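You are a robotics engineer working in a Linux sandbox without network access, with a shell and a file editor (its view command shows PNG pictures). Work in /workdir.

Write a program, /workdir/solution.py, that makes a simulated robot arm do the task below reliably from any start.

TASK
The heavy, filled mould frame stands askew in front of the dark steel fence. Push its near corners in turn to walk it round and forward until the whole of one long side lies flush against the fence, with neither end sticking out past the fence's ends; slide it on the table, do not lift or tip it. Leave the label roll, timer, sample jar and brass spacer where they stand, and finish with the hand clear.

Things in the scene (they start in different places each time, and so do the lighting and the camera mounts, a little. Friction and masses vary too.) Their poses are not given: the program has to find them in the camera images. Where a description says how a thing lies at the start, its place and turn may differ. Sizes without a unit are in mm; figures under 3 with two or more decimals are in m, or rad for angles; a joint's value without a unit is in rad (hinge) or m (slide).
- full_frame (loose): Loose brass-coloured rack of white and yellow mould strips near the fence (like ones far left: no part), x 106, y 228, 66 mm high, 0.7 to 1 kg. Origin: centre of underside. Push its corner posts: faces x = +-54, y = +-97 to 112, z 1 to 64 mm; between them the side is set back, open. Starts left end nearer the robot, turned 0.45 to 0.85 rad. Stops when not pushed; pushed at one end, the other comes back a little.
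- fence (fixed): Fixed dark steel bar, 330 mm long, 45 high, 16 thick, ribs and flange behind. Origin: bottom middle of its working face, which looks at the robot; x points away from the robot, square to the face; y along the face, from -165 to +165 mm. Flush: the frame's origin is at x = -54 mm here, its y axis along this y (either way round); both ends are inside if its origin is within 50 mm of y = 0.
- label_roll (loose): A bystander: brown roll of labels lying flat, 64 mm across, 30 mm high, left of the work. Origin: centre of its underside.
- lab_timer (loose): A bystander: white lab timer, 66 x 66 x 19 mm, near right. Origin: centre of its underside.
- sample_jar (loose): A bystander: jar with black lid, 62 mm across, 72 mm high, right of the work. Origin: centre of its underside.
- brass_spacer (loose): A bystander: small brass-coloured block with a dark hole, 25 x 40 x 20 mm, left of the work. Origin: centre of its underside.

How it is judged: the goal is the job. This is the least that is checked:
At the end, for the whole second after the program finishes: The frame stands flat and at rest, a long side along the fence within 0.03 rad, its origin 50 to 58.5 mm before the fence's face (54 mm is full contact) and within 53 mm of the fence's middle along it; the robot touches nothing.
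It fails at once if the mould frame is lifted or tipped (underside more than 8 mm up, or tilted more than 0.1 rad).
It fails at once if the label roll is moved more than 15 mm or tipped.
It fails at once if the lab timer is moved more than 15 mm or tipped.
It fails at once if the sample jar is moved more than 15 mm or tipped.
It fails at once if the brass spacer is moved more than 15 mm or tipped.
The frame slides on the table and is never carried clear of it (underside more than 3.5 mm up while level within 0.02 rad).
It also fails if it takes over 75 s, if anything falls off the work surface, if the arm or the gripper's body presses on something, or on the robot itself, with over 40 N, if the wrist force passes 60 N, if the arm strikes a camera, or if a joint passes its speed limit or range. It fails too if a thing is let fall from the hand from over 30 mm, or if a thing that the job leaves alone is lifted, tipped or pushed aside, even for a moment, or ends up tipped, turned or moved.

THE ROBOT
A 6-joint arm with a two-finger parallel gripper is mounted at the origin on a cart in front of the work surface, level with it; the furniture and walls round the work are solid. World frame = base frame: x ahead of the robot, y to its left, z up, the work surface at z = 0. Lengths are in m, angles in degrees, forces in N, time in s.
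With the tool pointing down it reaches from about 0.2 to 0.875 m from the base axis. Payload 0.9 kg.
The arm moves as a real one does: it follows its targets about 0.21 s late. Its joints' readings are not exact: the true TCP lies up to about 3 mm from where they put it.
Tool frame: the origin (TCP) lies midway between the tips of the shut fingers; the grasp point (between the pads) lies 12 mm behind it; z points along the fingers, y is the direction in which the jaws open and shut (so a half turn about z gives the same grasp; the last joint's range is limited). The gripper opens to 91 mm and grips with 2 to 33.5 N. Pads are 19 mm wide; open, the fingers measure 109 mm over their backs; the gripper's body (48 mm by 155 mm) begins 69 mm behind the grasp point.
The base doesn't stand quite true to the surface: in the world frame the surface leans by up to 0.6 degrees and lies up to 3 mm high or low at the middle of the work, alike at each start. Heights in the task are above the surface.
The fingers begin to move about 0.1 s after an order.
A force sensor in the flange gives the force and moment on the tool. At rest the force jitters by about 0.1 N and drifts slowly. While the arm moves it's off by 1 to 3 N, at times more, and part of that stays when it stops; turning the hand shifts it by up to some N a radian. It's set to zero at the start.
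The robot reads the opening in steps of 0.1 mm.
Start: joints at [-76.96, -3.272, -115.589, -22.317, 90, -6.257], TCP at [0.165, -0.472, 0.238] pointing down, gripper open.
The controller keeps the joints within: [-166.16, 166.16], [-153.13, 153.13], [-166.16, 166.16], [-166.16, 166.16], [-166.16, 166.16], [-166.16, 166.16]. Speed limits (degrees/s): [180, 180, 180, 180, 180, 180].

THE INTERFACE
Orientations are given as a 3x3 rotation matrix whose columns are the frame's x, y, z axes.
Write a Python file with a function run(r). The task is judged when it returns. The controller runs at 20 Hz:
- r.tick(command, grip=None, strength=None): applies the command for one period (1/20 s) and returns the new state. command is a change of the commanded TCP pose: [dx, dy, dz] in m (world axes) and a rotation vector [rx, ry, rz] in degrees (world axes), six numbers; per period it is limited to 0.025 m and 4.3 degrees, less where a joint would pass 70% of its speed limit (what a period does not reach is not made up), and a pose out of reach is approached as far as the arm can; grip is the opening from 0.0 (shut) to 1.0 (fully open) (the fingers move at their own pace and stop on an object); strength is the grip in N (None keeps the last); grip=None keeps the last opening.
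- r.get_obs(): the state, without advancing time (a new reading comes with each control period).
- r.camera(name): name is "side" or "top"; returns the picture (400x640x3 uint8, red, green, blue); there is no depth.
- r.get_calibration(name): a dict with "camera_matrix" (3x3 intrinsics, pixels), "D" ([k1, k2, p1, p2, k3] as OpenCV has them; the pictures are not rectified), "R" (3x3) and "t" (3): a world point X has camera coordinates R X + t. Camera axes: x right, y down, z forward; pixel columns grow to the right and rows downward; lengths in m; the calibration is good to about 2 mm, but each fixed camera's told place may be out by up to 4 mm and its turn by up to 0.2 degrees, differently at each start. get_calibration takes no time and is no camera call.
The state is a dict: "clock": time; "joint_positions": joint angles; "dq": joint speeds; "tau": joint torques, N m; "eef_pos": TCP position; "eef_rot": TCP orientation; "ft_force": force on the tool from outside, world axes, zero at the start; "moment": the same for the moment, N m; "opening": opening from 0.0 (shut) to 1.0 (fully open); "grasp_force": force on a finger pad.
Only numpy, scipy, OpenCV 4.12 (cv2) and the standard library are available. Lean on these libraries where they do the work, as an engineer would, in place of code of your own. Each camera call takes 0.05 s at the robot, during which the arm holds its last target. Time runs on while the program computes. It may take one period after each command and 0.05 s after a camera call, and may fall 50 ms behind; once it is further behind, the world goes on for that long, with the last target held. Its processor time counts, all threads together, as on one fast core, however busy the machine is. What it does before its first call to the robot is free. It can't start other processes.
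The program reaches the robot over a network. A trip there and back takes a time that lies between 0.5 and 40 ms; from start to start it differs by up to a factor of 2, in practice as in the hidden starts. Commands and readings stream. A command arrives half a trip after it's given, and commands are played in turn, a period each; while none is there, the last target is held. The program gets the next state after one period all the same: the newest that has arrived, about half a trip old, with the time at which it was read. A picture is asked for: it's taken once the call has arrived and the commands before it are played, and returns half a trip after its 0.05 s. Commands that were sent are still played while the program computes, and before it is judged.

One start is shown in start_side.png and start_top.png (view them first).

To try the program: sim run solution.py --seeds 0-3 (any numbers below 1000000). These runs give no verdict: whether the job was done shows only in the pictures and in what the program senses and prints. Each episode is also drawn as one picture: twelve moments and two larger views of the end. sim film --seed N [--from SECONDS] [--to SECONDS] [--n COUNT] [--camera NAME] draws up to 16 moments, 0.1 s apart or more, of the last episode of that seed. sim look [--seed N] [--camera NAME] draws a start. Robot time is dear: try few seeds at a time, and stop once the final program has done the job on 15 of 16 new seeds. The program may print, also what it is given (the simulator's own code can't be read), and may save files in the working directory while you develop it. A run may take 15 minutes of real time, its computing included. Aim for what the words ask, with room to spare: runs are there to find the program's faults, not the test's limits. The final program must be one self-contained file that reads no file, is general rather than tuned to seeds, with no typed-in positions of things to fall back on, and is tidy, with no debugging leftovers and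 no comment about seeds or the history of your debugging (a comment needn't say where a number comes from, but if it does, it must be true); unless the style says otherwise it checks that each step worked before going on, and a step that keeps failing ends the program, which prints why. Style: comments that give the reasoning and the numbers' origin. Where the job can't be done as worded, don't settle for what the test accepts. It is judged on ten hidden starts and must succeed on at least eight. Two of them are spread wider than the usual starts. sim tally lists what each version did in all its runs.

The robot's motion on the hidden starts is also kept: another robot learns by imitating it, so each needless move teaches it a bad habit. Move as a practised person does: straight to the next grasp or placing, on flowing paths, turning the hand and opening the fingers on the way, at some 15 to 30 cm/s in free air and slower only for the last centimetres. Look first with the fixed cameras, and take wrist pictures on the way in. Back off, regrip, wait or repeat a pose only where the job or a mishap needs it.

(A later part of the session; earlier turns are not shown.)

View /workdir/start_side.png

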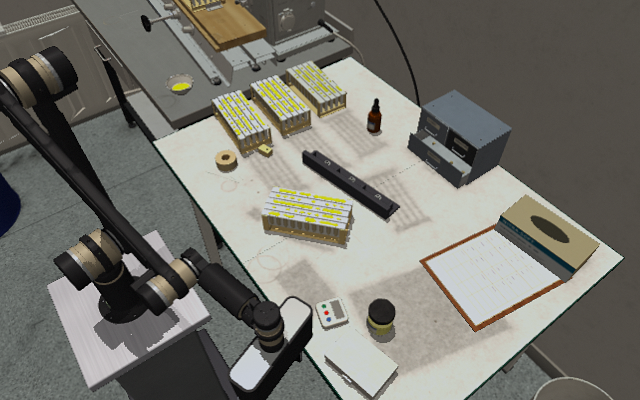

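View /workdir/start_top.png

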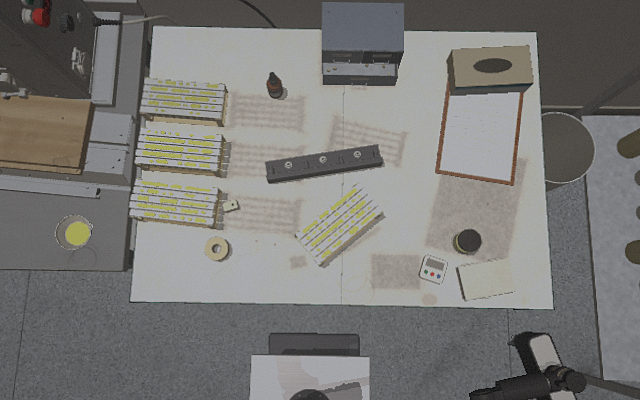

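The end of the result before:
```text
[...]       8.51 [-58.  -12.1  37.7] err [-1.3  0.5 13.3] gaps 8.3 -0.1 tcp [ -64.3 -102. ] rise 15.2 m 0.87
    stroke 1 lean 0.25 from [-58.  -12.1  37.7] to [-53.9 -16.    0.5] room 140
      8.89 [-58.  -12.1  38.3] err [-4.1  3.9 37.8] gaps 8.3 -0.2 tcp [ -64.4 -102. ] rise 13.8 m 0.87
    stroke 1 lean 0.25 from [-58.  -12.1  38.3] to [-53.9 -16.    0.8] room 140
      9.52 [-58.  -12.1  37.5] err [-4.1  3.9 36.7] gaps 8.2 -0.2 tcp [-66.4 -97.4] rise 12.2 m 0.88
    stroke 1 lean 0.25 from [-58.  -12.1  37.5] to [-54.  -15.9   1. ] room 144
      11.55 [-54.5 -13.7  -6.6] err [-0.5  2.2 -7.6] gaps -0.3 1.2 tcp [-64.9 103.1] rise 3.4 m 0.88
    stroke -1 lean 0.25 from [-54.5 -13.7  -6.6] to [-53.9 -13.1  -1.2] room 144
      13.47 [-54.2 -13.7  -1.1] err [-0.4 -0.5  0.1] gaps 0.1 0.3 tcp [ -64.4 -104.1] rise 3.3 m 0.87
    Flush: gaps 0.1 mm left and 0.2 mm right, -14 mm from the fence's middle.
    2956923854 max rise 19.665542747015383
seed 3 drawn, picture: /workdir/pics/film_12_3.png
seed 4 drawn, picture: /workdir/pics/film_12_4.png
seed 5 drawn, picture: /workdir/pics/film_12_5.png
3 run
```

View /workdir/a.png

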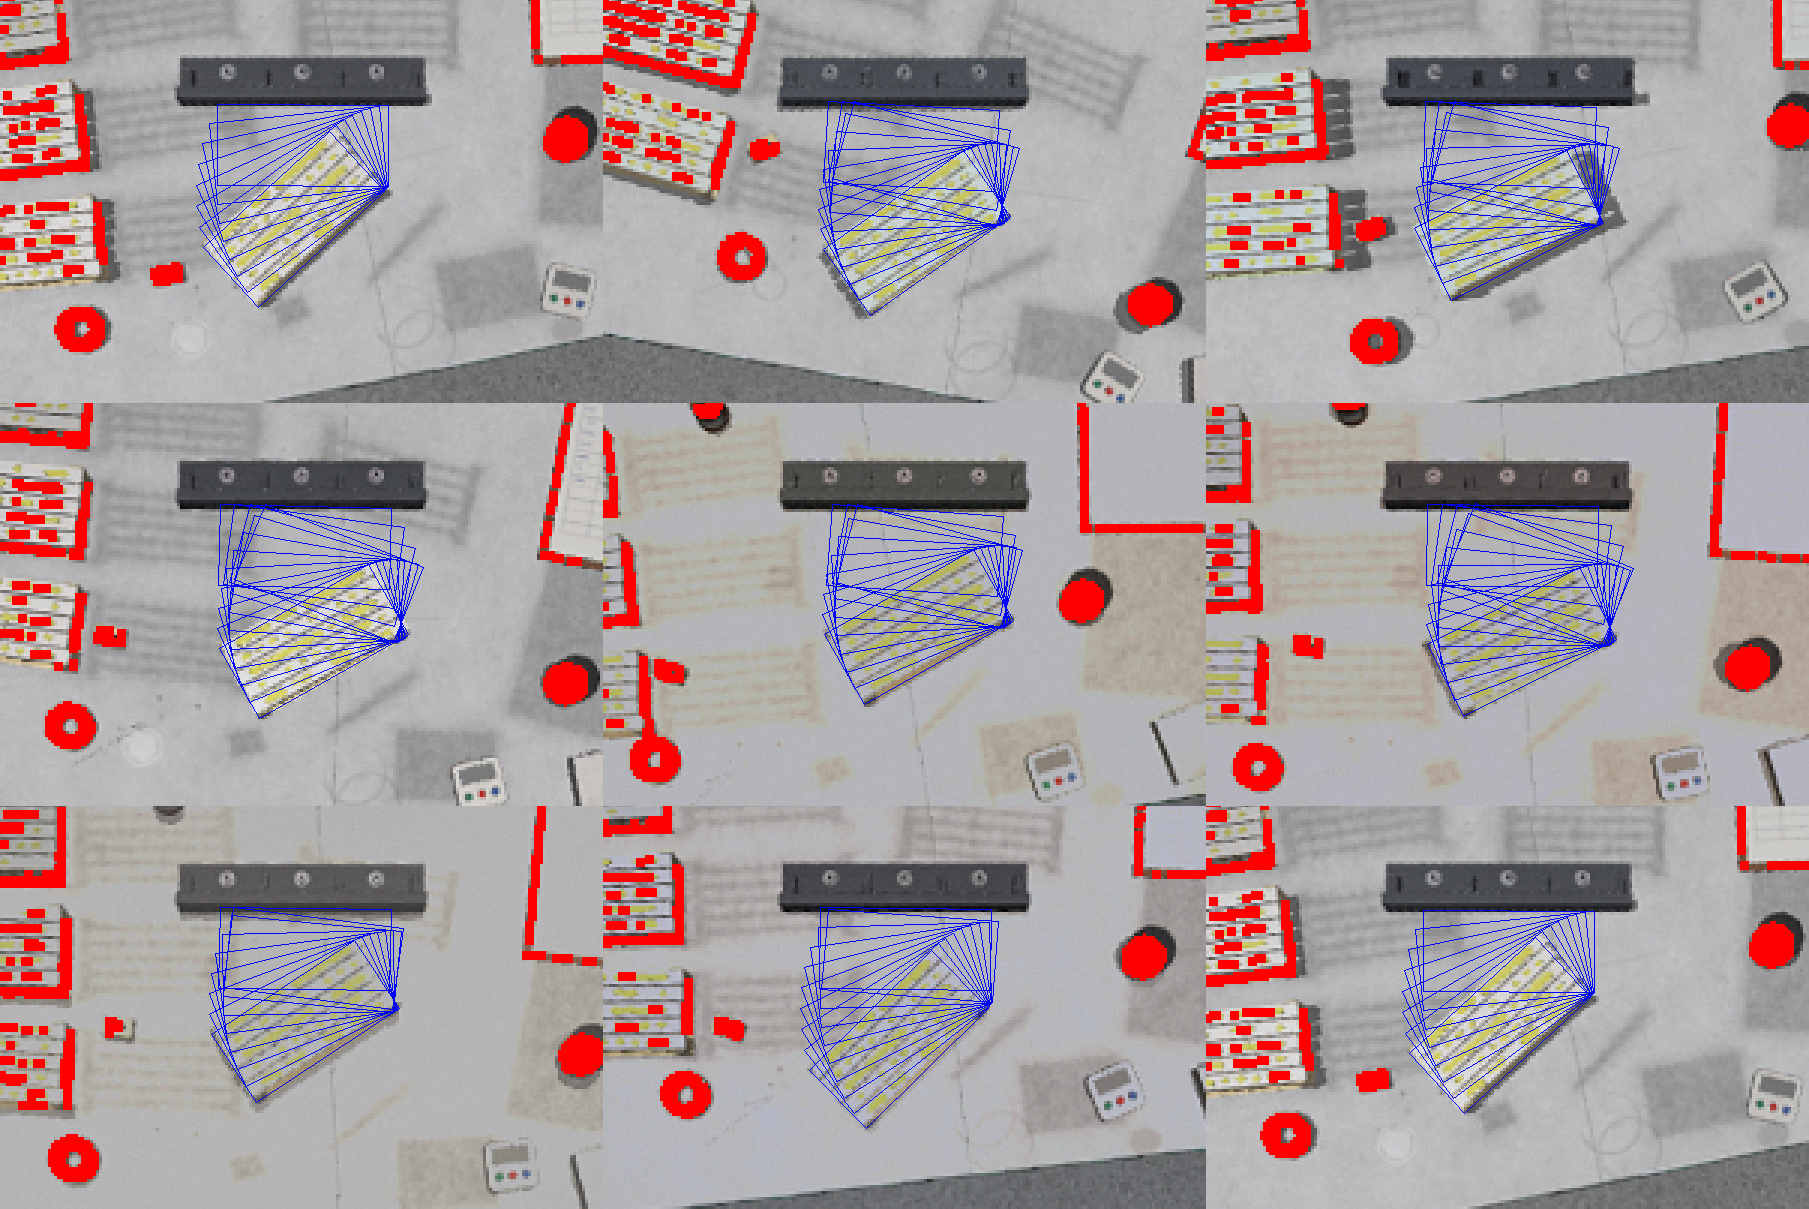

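```bash
cd /workdir; python3 - <<'E'
import numpy as np
np.set_printoptions(precision=1,suppress=True,linewidth=200)
L=np.load('data/log_2956923854.npy')
for i in range(1,len(L)):
  l=L[i]
  if 2.3<l[0]<9.0: print('%.2f'%l[0],'vcmd %3.0f'%(np.linalg.norm(l[1:4]-L[i-1,1:4])*2e4),'v %3.0f'%(np.linalg.norm(l[5:8]-L[i-1,5:8])*1e3/max(l[0]-L[i-1,0],1e-3)),l[5:8]*1e3,(l[1:4]-l[5:8])*1e3,'%.2f'%l[4],l[8:11])
E
```

```text
2.34 vcmd 280 v 279 [ 370.6 -102.1  107.2] [ 27.1  44.8 -32.2] 0.29 [-3.4 -4.6  0.4]
2.39 vcmd 280 v 281 [376.8 -91.5 100.4] [ 28.3  43.6 -32.6] 0.31 [-3.5 -5.7  0.6]
2.44 vcmd 278 v 283 [382.5 -80.9  92.9] [ 30.3  42.  -32.4] 0.34 [-3.1 -5.7  0. ]
2.49 vcmd 256 v 278 [388.8 -70.8  85.8] [ 31.7  39.7 -31.9] 0.35 [-2.7 -5.8  0.1]
2.54 vcmd 226 v 275 [395.7 -61.1  78.8] [ 32.4  36.3 -30.5] 0.36 [-2.3 -5.3  0. ]
2.59 vcmd 196 v 270 [402.8 -51.9  72. ] [ 32.5  32.1 -28. ] 0.37 [-2.5 -5.1  0.8]
2.64 vcmd 166 v 259 [410.  -43.4  65.4] [ 32.   27.4 -24.4] 0.38 [-2.2 -4.7  0.3]
2.69 vcmd 136 v 242 [417.1 -35.7  59.3] [ 30.8  22.6 -20.1] 0.38 [-2.4 -5.1  0.1]
2.74 vcmd 107 v 220 [424.1 -29.1  53.9] [ 28.7  18.  -15.6] 0.38 [-2.2 -4.7 -0. ]
2.79 vcmd  76 v 196 [430.8 -23.5  49.5] [ 25.5  13.8 -11.5] 0.38 [-2.1 -5.2  0.3]
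2.84 vcmd  47 v 169 [437.  -18.9  46.1] [21.5 10.1 -8.1] 0.38 [-2.3 -5.5 -0.2]
2.89 vcmd  35 v 143 [442.6 -15.2  43.6] [17.5  7.1 -5.6] 0.38 [-1.9 -5.5 -0.5]
2.94 vcmd  35 v 116 [447.3 -12.4  41.9] [14.4  4.9 -3.9] 0.38 [-1.8 -5.5 -0.4]
2.99 vcmd  35 v  92 [451.4 -10.4  40.8] [12.   3.6 -2.8] 0.38 [-2.2 -5.8  0.4]
3.04 vcmd  35 v  73 [454.7  -9.1  40. ] [10.3  3.  -2. ] 0.38 [-2.4 -5.5 -0.3]
3.09 vcmd  35 v  60 [457.5  -8.2  39.6] [ 9.1  2.8 -1.6] 0.37 [-2.7 -5.3 -0.3]
3.14 vcmd  40 v  53 [460.   -7.4  39.4] [ 8.3  3.  -1.4] 0.36 [-2.7 -6.   0.2]
3.19 vcmd  61 v  47 [462.3  -6.7  39.2] [ 8.7  3.8 -1.2] 0.35 [-2.5 -6.2  0.3]
3.24 vcmd  93 v  31 [463.7  -6.4  38.9] [11.3  5.7 -0.9] 0.33 [-5.4 -5.3  2.5]
3.29 vcmd 117 v  31 [465.2  -6.1  38.4] [15.   8.1 -0.4] 0.30 [-6.4 -5.6  3.1]
3.34 vcmd 120 v  56 [467.8  -4.9  38.4] [17.9  9.4 -0.4] 0.27 [-6.1 -5.2  2.3]
3.39 vcmd 120 v  73 [471.   -3.3  38.4] [20.2 10.1 -0.4] 0.24 [-5.6 -5.5  2.3]
3.44 vcmd 120 v  86 [474.9  -1.4  38.4] [21.8 10.5 -0.4] 0.21 [-6.1 -5.3  2.1]
3.49 vcmd 120 v  98 [479.3   0.7  38.4] [23.  10.5 -0.4] 0.18 [-6.3 -5.3  1.5]
3.54 vcmd 120 v 106 [484.2   3.   38.4] [23.9 10.1 -0.4] 0.16 [-5.1 -5.1  1.7]
3.59 vcmd 120 v 113 [489.3   5.3  38.4] [24.5  9.6 -0.4] 0.13 [-6.  -4.4  1.5]
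3.64 vcmd 120 v 117 [494.6   7.7  38.4] [24.9  8.8 -0.4] 0.10 [-5.3 -4.4  1. ]
3.69 vcmd 120 v 120 [500.1  10.   38.4] [25.2  7.8 -0.4] 0.07 [-4.7 -4.1  1.5]
3.74 vcmd 120 v 121 [505.7  12.4  38.4] [25.5  6.8 -0.4] 0.04 [-4.6 -4.7  1.1]
3.79 vcmd 120 v 119 [511.3  14.3  38.4] [25.8  5.9 -0.4] 0.01 [-4.5 -4.6  1.4]
3.84 vcmd 120 v 119 [517.1  16.   38.4] [26.   5.1 -0.4] -0.01 [-5.4 -4.2  1.1]
3.89 vcmd 120 v 120 [522.8  17.6  38.5] [26.1  4.3 -0.5] -0.04 [-4.8 -2.9  0.8]
3.94 vcmd 120 v 120 [528.7  18.9  38.5] [26.3  3.5 -0.5] -0.07 [-5.5 -3.5  1.9]
3.99 vcmd 120 v 120 [534.5  20.2  38.5] [26.4  2.7 -0.5] -0.10 [-5.  -3.1  1.8]
4.04 vcmd 120 v 120 [540.4  21.2  38.5] [26.5  1.9 -0.5] -0.13 [-4.1 -3.8  2.5]
4.09 vcmd 120 v 120 [546.3  22.1  38.5] [26.5  1.1 -0.5] -0.16 [-4.9 -3.   1.5]
4.14 vcmd 120 v 120 [552.3  22.8  38.5] [26.6  0.2 -0.5] -0.19 [-5.5 -2.9  0.9]
4.19 vcmd 120 v 120 [558.3  23.4  38.5] [26.6 -0.6 -0.5] -0.21 [-5.1 -2.6  1.7]
4.24 vcmd 120 v 120 [564.3  23.8  38.5] [26.6 -1.4 -0.5] -0.24 [-3.8 -2.2  1.6]
4.29 vcmd 120 v 120 [570.3  24.   38.5] [26.5 -2.2 -0.5] -0.27 [-5.  -2.4  1.7]
4.34 vcmd 120 v 120 [576.2  24.   38.5] [26.5 -3.1 -0.5] -0.30 [-4.2 -1.9  2.6]
4.39 vcmd 120 v 120 [582.2  23.9  38.5] [26.4 -3.9 -0.5] -0.33 [-4.4 -2.   1.9]
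4.44 vcmd 120 v 120 [588.2  23.6  38.5] [26.3 -4.7 -0.5] -0.36 [-4.2 -1.2  1.5]
4.49 vcmd 120 v 119 [594.2  23.3  38.5] [26.2 -5.6 -0.5] -0.38 [-4.9 -1.6  1.6]
4.54 vcmd 108 v 119 [600.1  22.9  38.5] [25.5 -6.6 -0.5] -0.41 [-5.  -2.   1.1]
4.59 vcmd  79 v 119 [606.   22.3  38.5] [23.4 -7.1 -0.5] -0.43 [-3.8 -2.1  1.1]
4.64 vcmd  51 v 116 [611.8  21.6  38.5] [20.1 -7.  -0.5] -0.44 [-3.5 -0.9  0.6]
4.78 vcmd  34 v  95 [624.2  19.1  38.6] [ 6.1 -3.9 -0.6] -0.45 [-4.1 -1.4  0.8]
4.83 vcmd  34 v  56 [627.   18.5  38.6] [ 1.8 -2.5 -0.6] -0.46 [-3.9 -0.7  0.3]
4.88 vcmd  34 v  32 [628.5  18.1  38.5] [-1.3 -1.4 -0.5] -0.47 [-4.1 -1.   0.6]
4.92 vcmd  34 v  11 [629.1  17.9  38.6] [-3.4 -0.6 -0.6] -0.48 [-3.7 -0.3  0.5]
4.97 vcmd  28 v   1 [629.1  17.9  38.5] [-4.7  0.  -0.5] -0.49 [-3.3 -0.2 -0.1]
5.03 vcmd  17 v   9 [628.9  17.5  38.4] [-5.3  0.7 -0.4] -0.50 [-2.4 -0.6  0.3]
5.08 vcmd   0 v  28 [627.9  16.5  38. ] [-4.3  1.7 -0. ] -0.50 [-2.2 -1.2 -0.1]
5.12 vcmd   0 v  28 [626.8  15.8  37.8] [-3.2  2.4  0.2] -0.50 [-1.7 -1.7  0.1]
5.17 vcmd   0 v  19 [625.9  15.7  37.7] [-2.3  2.5  0.3] -0.50 [-1.9 -1.9  0.3]
5.22 vcmd   0 v  15 [625.2  16.1  37.8] [-1.6  2.1  0.2] -0.50 [-2.1 -1.9  0.3]
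5.35 vcmd  24 v  11 [624.4  17.1  38.1] [-1.9  1.6 -0.1] -0.50 [-1.7 -2.  -0.1]
5.40 vcmd  37 v  13 [624.2  17.7  38.2] [-3.4  1.7 -0.2] -0.50 [-1.8 -2.1 -0.6]
5.45 vcmd  74 v   8 [623.9  17.9  38.3] [-6.7  2.3 -0.3] -0.50 [-1.5 -2.3 -0.5]
5.50 vcmd 104 v  14 [623.2  18.   38.4] [-11.2   2.3  -0.4] -0.50 [-1.4 -2.3 -0.2]
5.55 vcmd 133 v  28 [621.8  18.2  38.5] [-16.3   0.7  -0.5] -0.50 [-0.9 -2.4 -0.6]
5.60 vcmd 161 v  48 [619.5  18.6  38.5] [-21.3  -3.   -0.5] -0.50 [-0.8 -2.4 -0.4]
5.65 vcmd 191 v  71 [616.   19.2  38.6] [-25.9  -8.7  -0.6] -0.50 [-1.9 -2.2 -0.5]
5.70 vcmd 221 v  94 [611.3  19.5  38.6] [-29.8 -15.8  -0.6] -0.50 [-1.  -1.6 -0.1]
5.75 vcmd 251 v 118 [605.6  18.   38.6] [-33.2 -23.   -0.6] -0.50 [-1.3 -0.9  0.1]
5.80 vcmd 276 v 144 [599.   15.   38.6] [-35.9 -30.3  -0.6] -0.51 [-1.7 -1.9  0.5]
5.85 vcmd 279 v 173 [591.7  10.3  38.6] [-37.3 -36.5  -0.6] -0.51 [-1.  -1.8  1.2]
5.90 vcmd 279 v 202 [583.9   4.   38.7] [-37.5 -41.6  -0.7] -0.51 [-2.  -1.6  0.5]
5.95 vcmd 279 v 227 [575.7  -3.8  38.7] [-36.9 -45.5  -0.7] -0.51 [-2.3 -1.5  0.5]
6.00 vcmd 279 v 245 [567.4 -12.9  38.7] [-35.7 -48.5  -0.7] -0.52 [-1.8 -1.9 -0. ]
6.05 vcmd 279 v 257 [559.3 -22.8  38.7] [-34.1 -50.9  -0.7] -0.52 [-1.2 -2.1 -0.1]
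6.10 vcmd 279 v 265 [551.5 -33.5  38.7] [-32.1 -52.9  -0.7] -0.52 [-2.6 -1.3  0. ]
6.15 vcmd 277 v 270 [544.  -44.8  38.7] [-29.6 -54.5  -0.7] -0.53 [-2.1 -1.3 -0.1]
6.20 vcmd 252 v 272 [537.  -56.5  38.7] [-26.3 -54.9  -0.7] -0.53 [-2.6 -2.  -0. ]
6.25 vcmd 222 v 273 [530.6 -68.5  38.7] [-22.2 -53.7  -0.7] -0.53 [-2.4 -1.6 -0.4]
6.30 vcmd 192 v 271 [524.8 -80.8  38.6] [-17.4 -51.   -0.6] -0.53 [-3.1 -1.6 -0.3]
6.35 vcmd 162 v 272 [519.8 -93.4  38.6] [-11.9 -46.4  -0.6] -0.53 [-1.8 -2.3 -0.6]
6.40 vcmd 135 v 262 [ 515.7 -105.8   38.6] [ -6.2 -40.5  -0.6] -0.53 [-2.4 -1.4 -0.5]
6.45 vcmd 113 v 231 [ 512.8 -117.    38.6] [ -0.7 -34.3  -0.6] -0.53 [-2.  -2.3 -0.6]
6.50 vcmd  85 v 187 [ 510.8 -126.2   38.7] [  4.2 -28.3  -0.7] -0.53 [-1.7 -2.2 -0.5]
6.55 vcmd  55 v 162 [ 510.3 -134.2   38.9] [  6.9 -21.9  -0.9] -0.53 [-2.7 -2.4 -0.3]
6.60 vcmd  38 v 133 [ 511.1 -140.8   39.1] [  7.7 -16.3  -1.1] -0.53 [-2.2 -1.7 -0.5]
6.65 vcmd  35 v 108 [ 512.7 -146.    39.2] [  7.7 -12.   -1.2] -0.53 [-1.3 -2.   0.3]
6.70 vcmd  35 v  85 [ 514.4 -149.9   39.2] [ 7.4 -9.  -1.2] -0.53 [-2.1 -1.6  0.7]
6.75 vcmd  35 v  67 [ 516.2 -152.7   39.1] [ 7.1 -7.1 -1.1] -0.53 [-1.9 -2.6  0.1]
6.80 vcmd  35 v  54 [ 517.9 -154.7   39. ] [ 6.9 -5.9 -1. ] -0.53 [-2.3 -2.1 -0.1]
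6.85 vcmd  35 v  46 [ 519.6 -156.3   38.9] [ 6.8 -5.  -0.9] -0.53 [-1.8 -1.5 -0.6]
6.90 vcmd  36 v  41 [ 521.2 -157.6   38.8] [ 6.9 -4.5 -0.8] -0.52 [-2.4 -1.6 -0.5]
6.95 vcmd  52 v  39 [ 522.8 -158.7   38.7] [ 7.6 -4.4 -0.7] -0.51 [-1.9 -1.2 -0.4]
7.00 vcmd  81 v  38 [ 524.4 -159.6   38.6] [ 9.8 -5.  -0.6] -0.49 [-2.1 -1.5 -0.3]
7.05 vcmd 110 v  34 [ 525.8 -160.6   38.4] [13.5 -6.  -0.4] -0.47 [-5.2 -1.7  2. ]
7.10 vcmd 120 v  47 [ 527.8 -161.8   38.2] [17.2 -6.9 -0.2] -0.44 [-5.4 -2.1  1.7]
7.15 vcmd 120 v  63 [ 530.6 -163.2   38.1] [20.  -7.4 -0.1] -0.42 [-6.1 -2.2  1.4]
7.20 vcmd 120 v  80 [ 534.2 -164.8   38. ] [22.1 -7.5  0. ] -0.39 [-5.9 -1.9  1.3]
7.25 vcmd 120 v  93 [ 538.5 -166.7   37.9] [23.6 -7.3  0.1] -0.37 [-5.3 -3.2  1.7]
7.30 vcmd 120 v 104 [ 543.3 -168.6   37.9] [24.6 -6.8  0.1] -0.34 [-5.2 -2.7  0.9]
7.35 vcmd 120 v 109 [ 548.4 -170.7   37.9] [25.4 -6.   0.1] -0.32 [-4.9 -2.7  0.9]
7.40 vcmd 120 v 114 [ 553.7 -172.7   37.9] [26.  -5.2  0.1] -0.29 [-4.7 -4.1  1. ]
7.45 vcmd 120 v 116 [ 559.2 -174.5   37.9] [26.4 -4.4  0.1] -0.26 [-5.3 -3.8  0.6]
7.50 vcmd 120 v 117 [ 564.8 -176.2   37.9] [26.7 -3.7  0.1] -0.23 [-3.9 -3.4  0.7]
7.55 vcmd 120 v 118 [ 570.5 -177.7   37.9] [26.9 -2.9  0.1] -0.20 [-5.6 -3.7  0.6]
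7.60 vcmd 108 v 119 [ 576.3 -179.    37.9] [26.5 -2.   0.1] -0.18 [-5.  -3.8  0.1]
7.65 vcmd  79 v 119 [ 582.1 -180.2   37.9] [24.6 -1.1  0.1] -0.16 [-4.7 -4.   0.3]
7.70 vcmd  51 v 116 [ 587.9 -181.2   37.9] [21.4 -0.2  0.1] -0.14 [-4.5 -4.6  0.1]
7.83 vcmd  32 v  95 [ 600.5 -182.8   38. ] [10.4  1.2  0. ] -0.13 [-4.3 -4.2 -0.4]
7.88 vcmd  32 v  57 [ 603.3 -183.1   38. ] [9.1 1.4 0. ] -0.12 [-3.9 -4.5  0.3]
7.93 vcmd  32 v  44 [ 605.5 -183.2   38. ] [8.5 1.4 0. ] -0.11 [-4.3 -4.6 -0.3]
7.98 vcmd  32 v  39 [ 607.5 -183.1   38. ] [8.1 1.2 0. ] -0.10 [-4.6 -4.5 -0.3]
8.03 vcmd  32 v  36 [ 609.3 -183.1   38. ] [7.9 1.  0. ] -0.09 [-4.5 -4.4 -0.4]
8.08 vcmd  32 v  36 [ 611.1 -182.9   38. ] [ 7.7  0.7 -0. ] -0.08 [-4.4 -5.  -0.3]
8.13 vcmd  32 v  36 [ 612.8 -182.7   38. ] [ 7.5  0.4 -0. ] -0.07 [-4.6 -4.4 -0.4]
8.18 vcmd  22 v  35 [ 614.6 -182.5   38.1] [ 6.9  0.2 -0.1] -0.06 [-4.4 -5.2 -0.5]
8.23 vcmd  16 v  34 [ 616.3 -182.4   38.1] [ 6.  -0.  -0.1] -0.06 [-4.3 -4.8 -1. ]
8.28 vcmd   0 v  32 [ 617.9 -182.2   38.1] [ 4.4 -0.2 -0.1] -0.06 [-4.5 -4.8 -1. ]
8.33 vcmd   0 v  26 [ 619.2 -182.1   38.1] [ 3.  -0.2 -0.1] -0.06 [-6.6 -3.8  1.5]
8.38 vcmd   0 v   3 [ 619.2 -182.2   38.1] [ 3.  -0.2 -0.1] -0.06 [-14.2  -2.6   6.6]
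8.43 vcmd   0 v   1 [ 619.2 -182.3   38. ] [ 3.  -0.1 -0. ] -0.06 [-16.4  -2.1   8.7]
8.56 vcmd  24 v   0 [ 619.2 -182.3   38.1] [ 1.8  0.1 -0.1] -0.06 [-18.6  -1.2   9.7]
8.61 vcmd  37 v   0 [ 619.2 -182.3   38.1] [ 0.  0. -0.] -0.06 [-18.6  -1.4   9.9]
8.66 vcmd   0 v   1 [ 619.2 -182.3   38. ] [0. 0. 0.] -0.06 [-19.1  -1.3   9.8]
8.71 vcmd   0 v   0 [ 619.2 -182.3   38. ] [0. 0. 0.] -0.06 [-18.5  -1.5  10. ]
8.76 vcmd   0 v   1 [ 619.2 -182.3   38.1] [ 0.  0. -0.] -0.06 [-16.2  -2.5   8.5]
8.81 vcmd   0 v   0 [ 619.2 -182.3   38.1] [ 0.  0. -0.] -0.06 [-14.9  -2.8   7.6]
8.94 vcmd  24 v   0 [ 619.2 -182.3   38.1] [-1.1  0.2 -0. ] -0.06 [-13.4  -3.7   6.3]
8.99 vcmd  36 v   0 [ 619.1 -182.3   38.1] [-2.9  0.5 -0. ] -0.06 [-12.6  -4.1   6. ]
```

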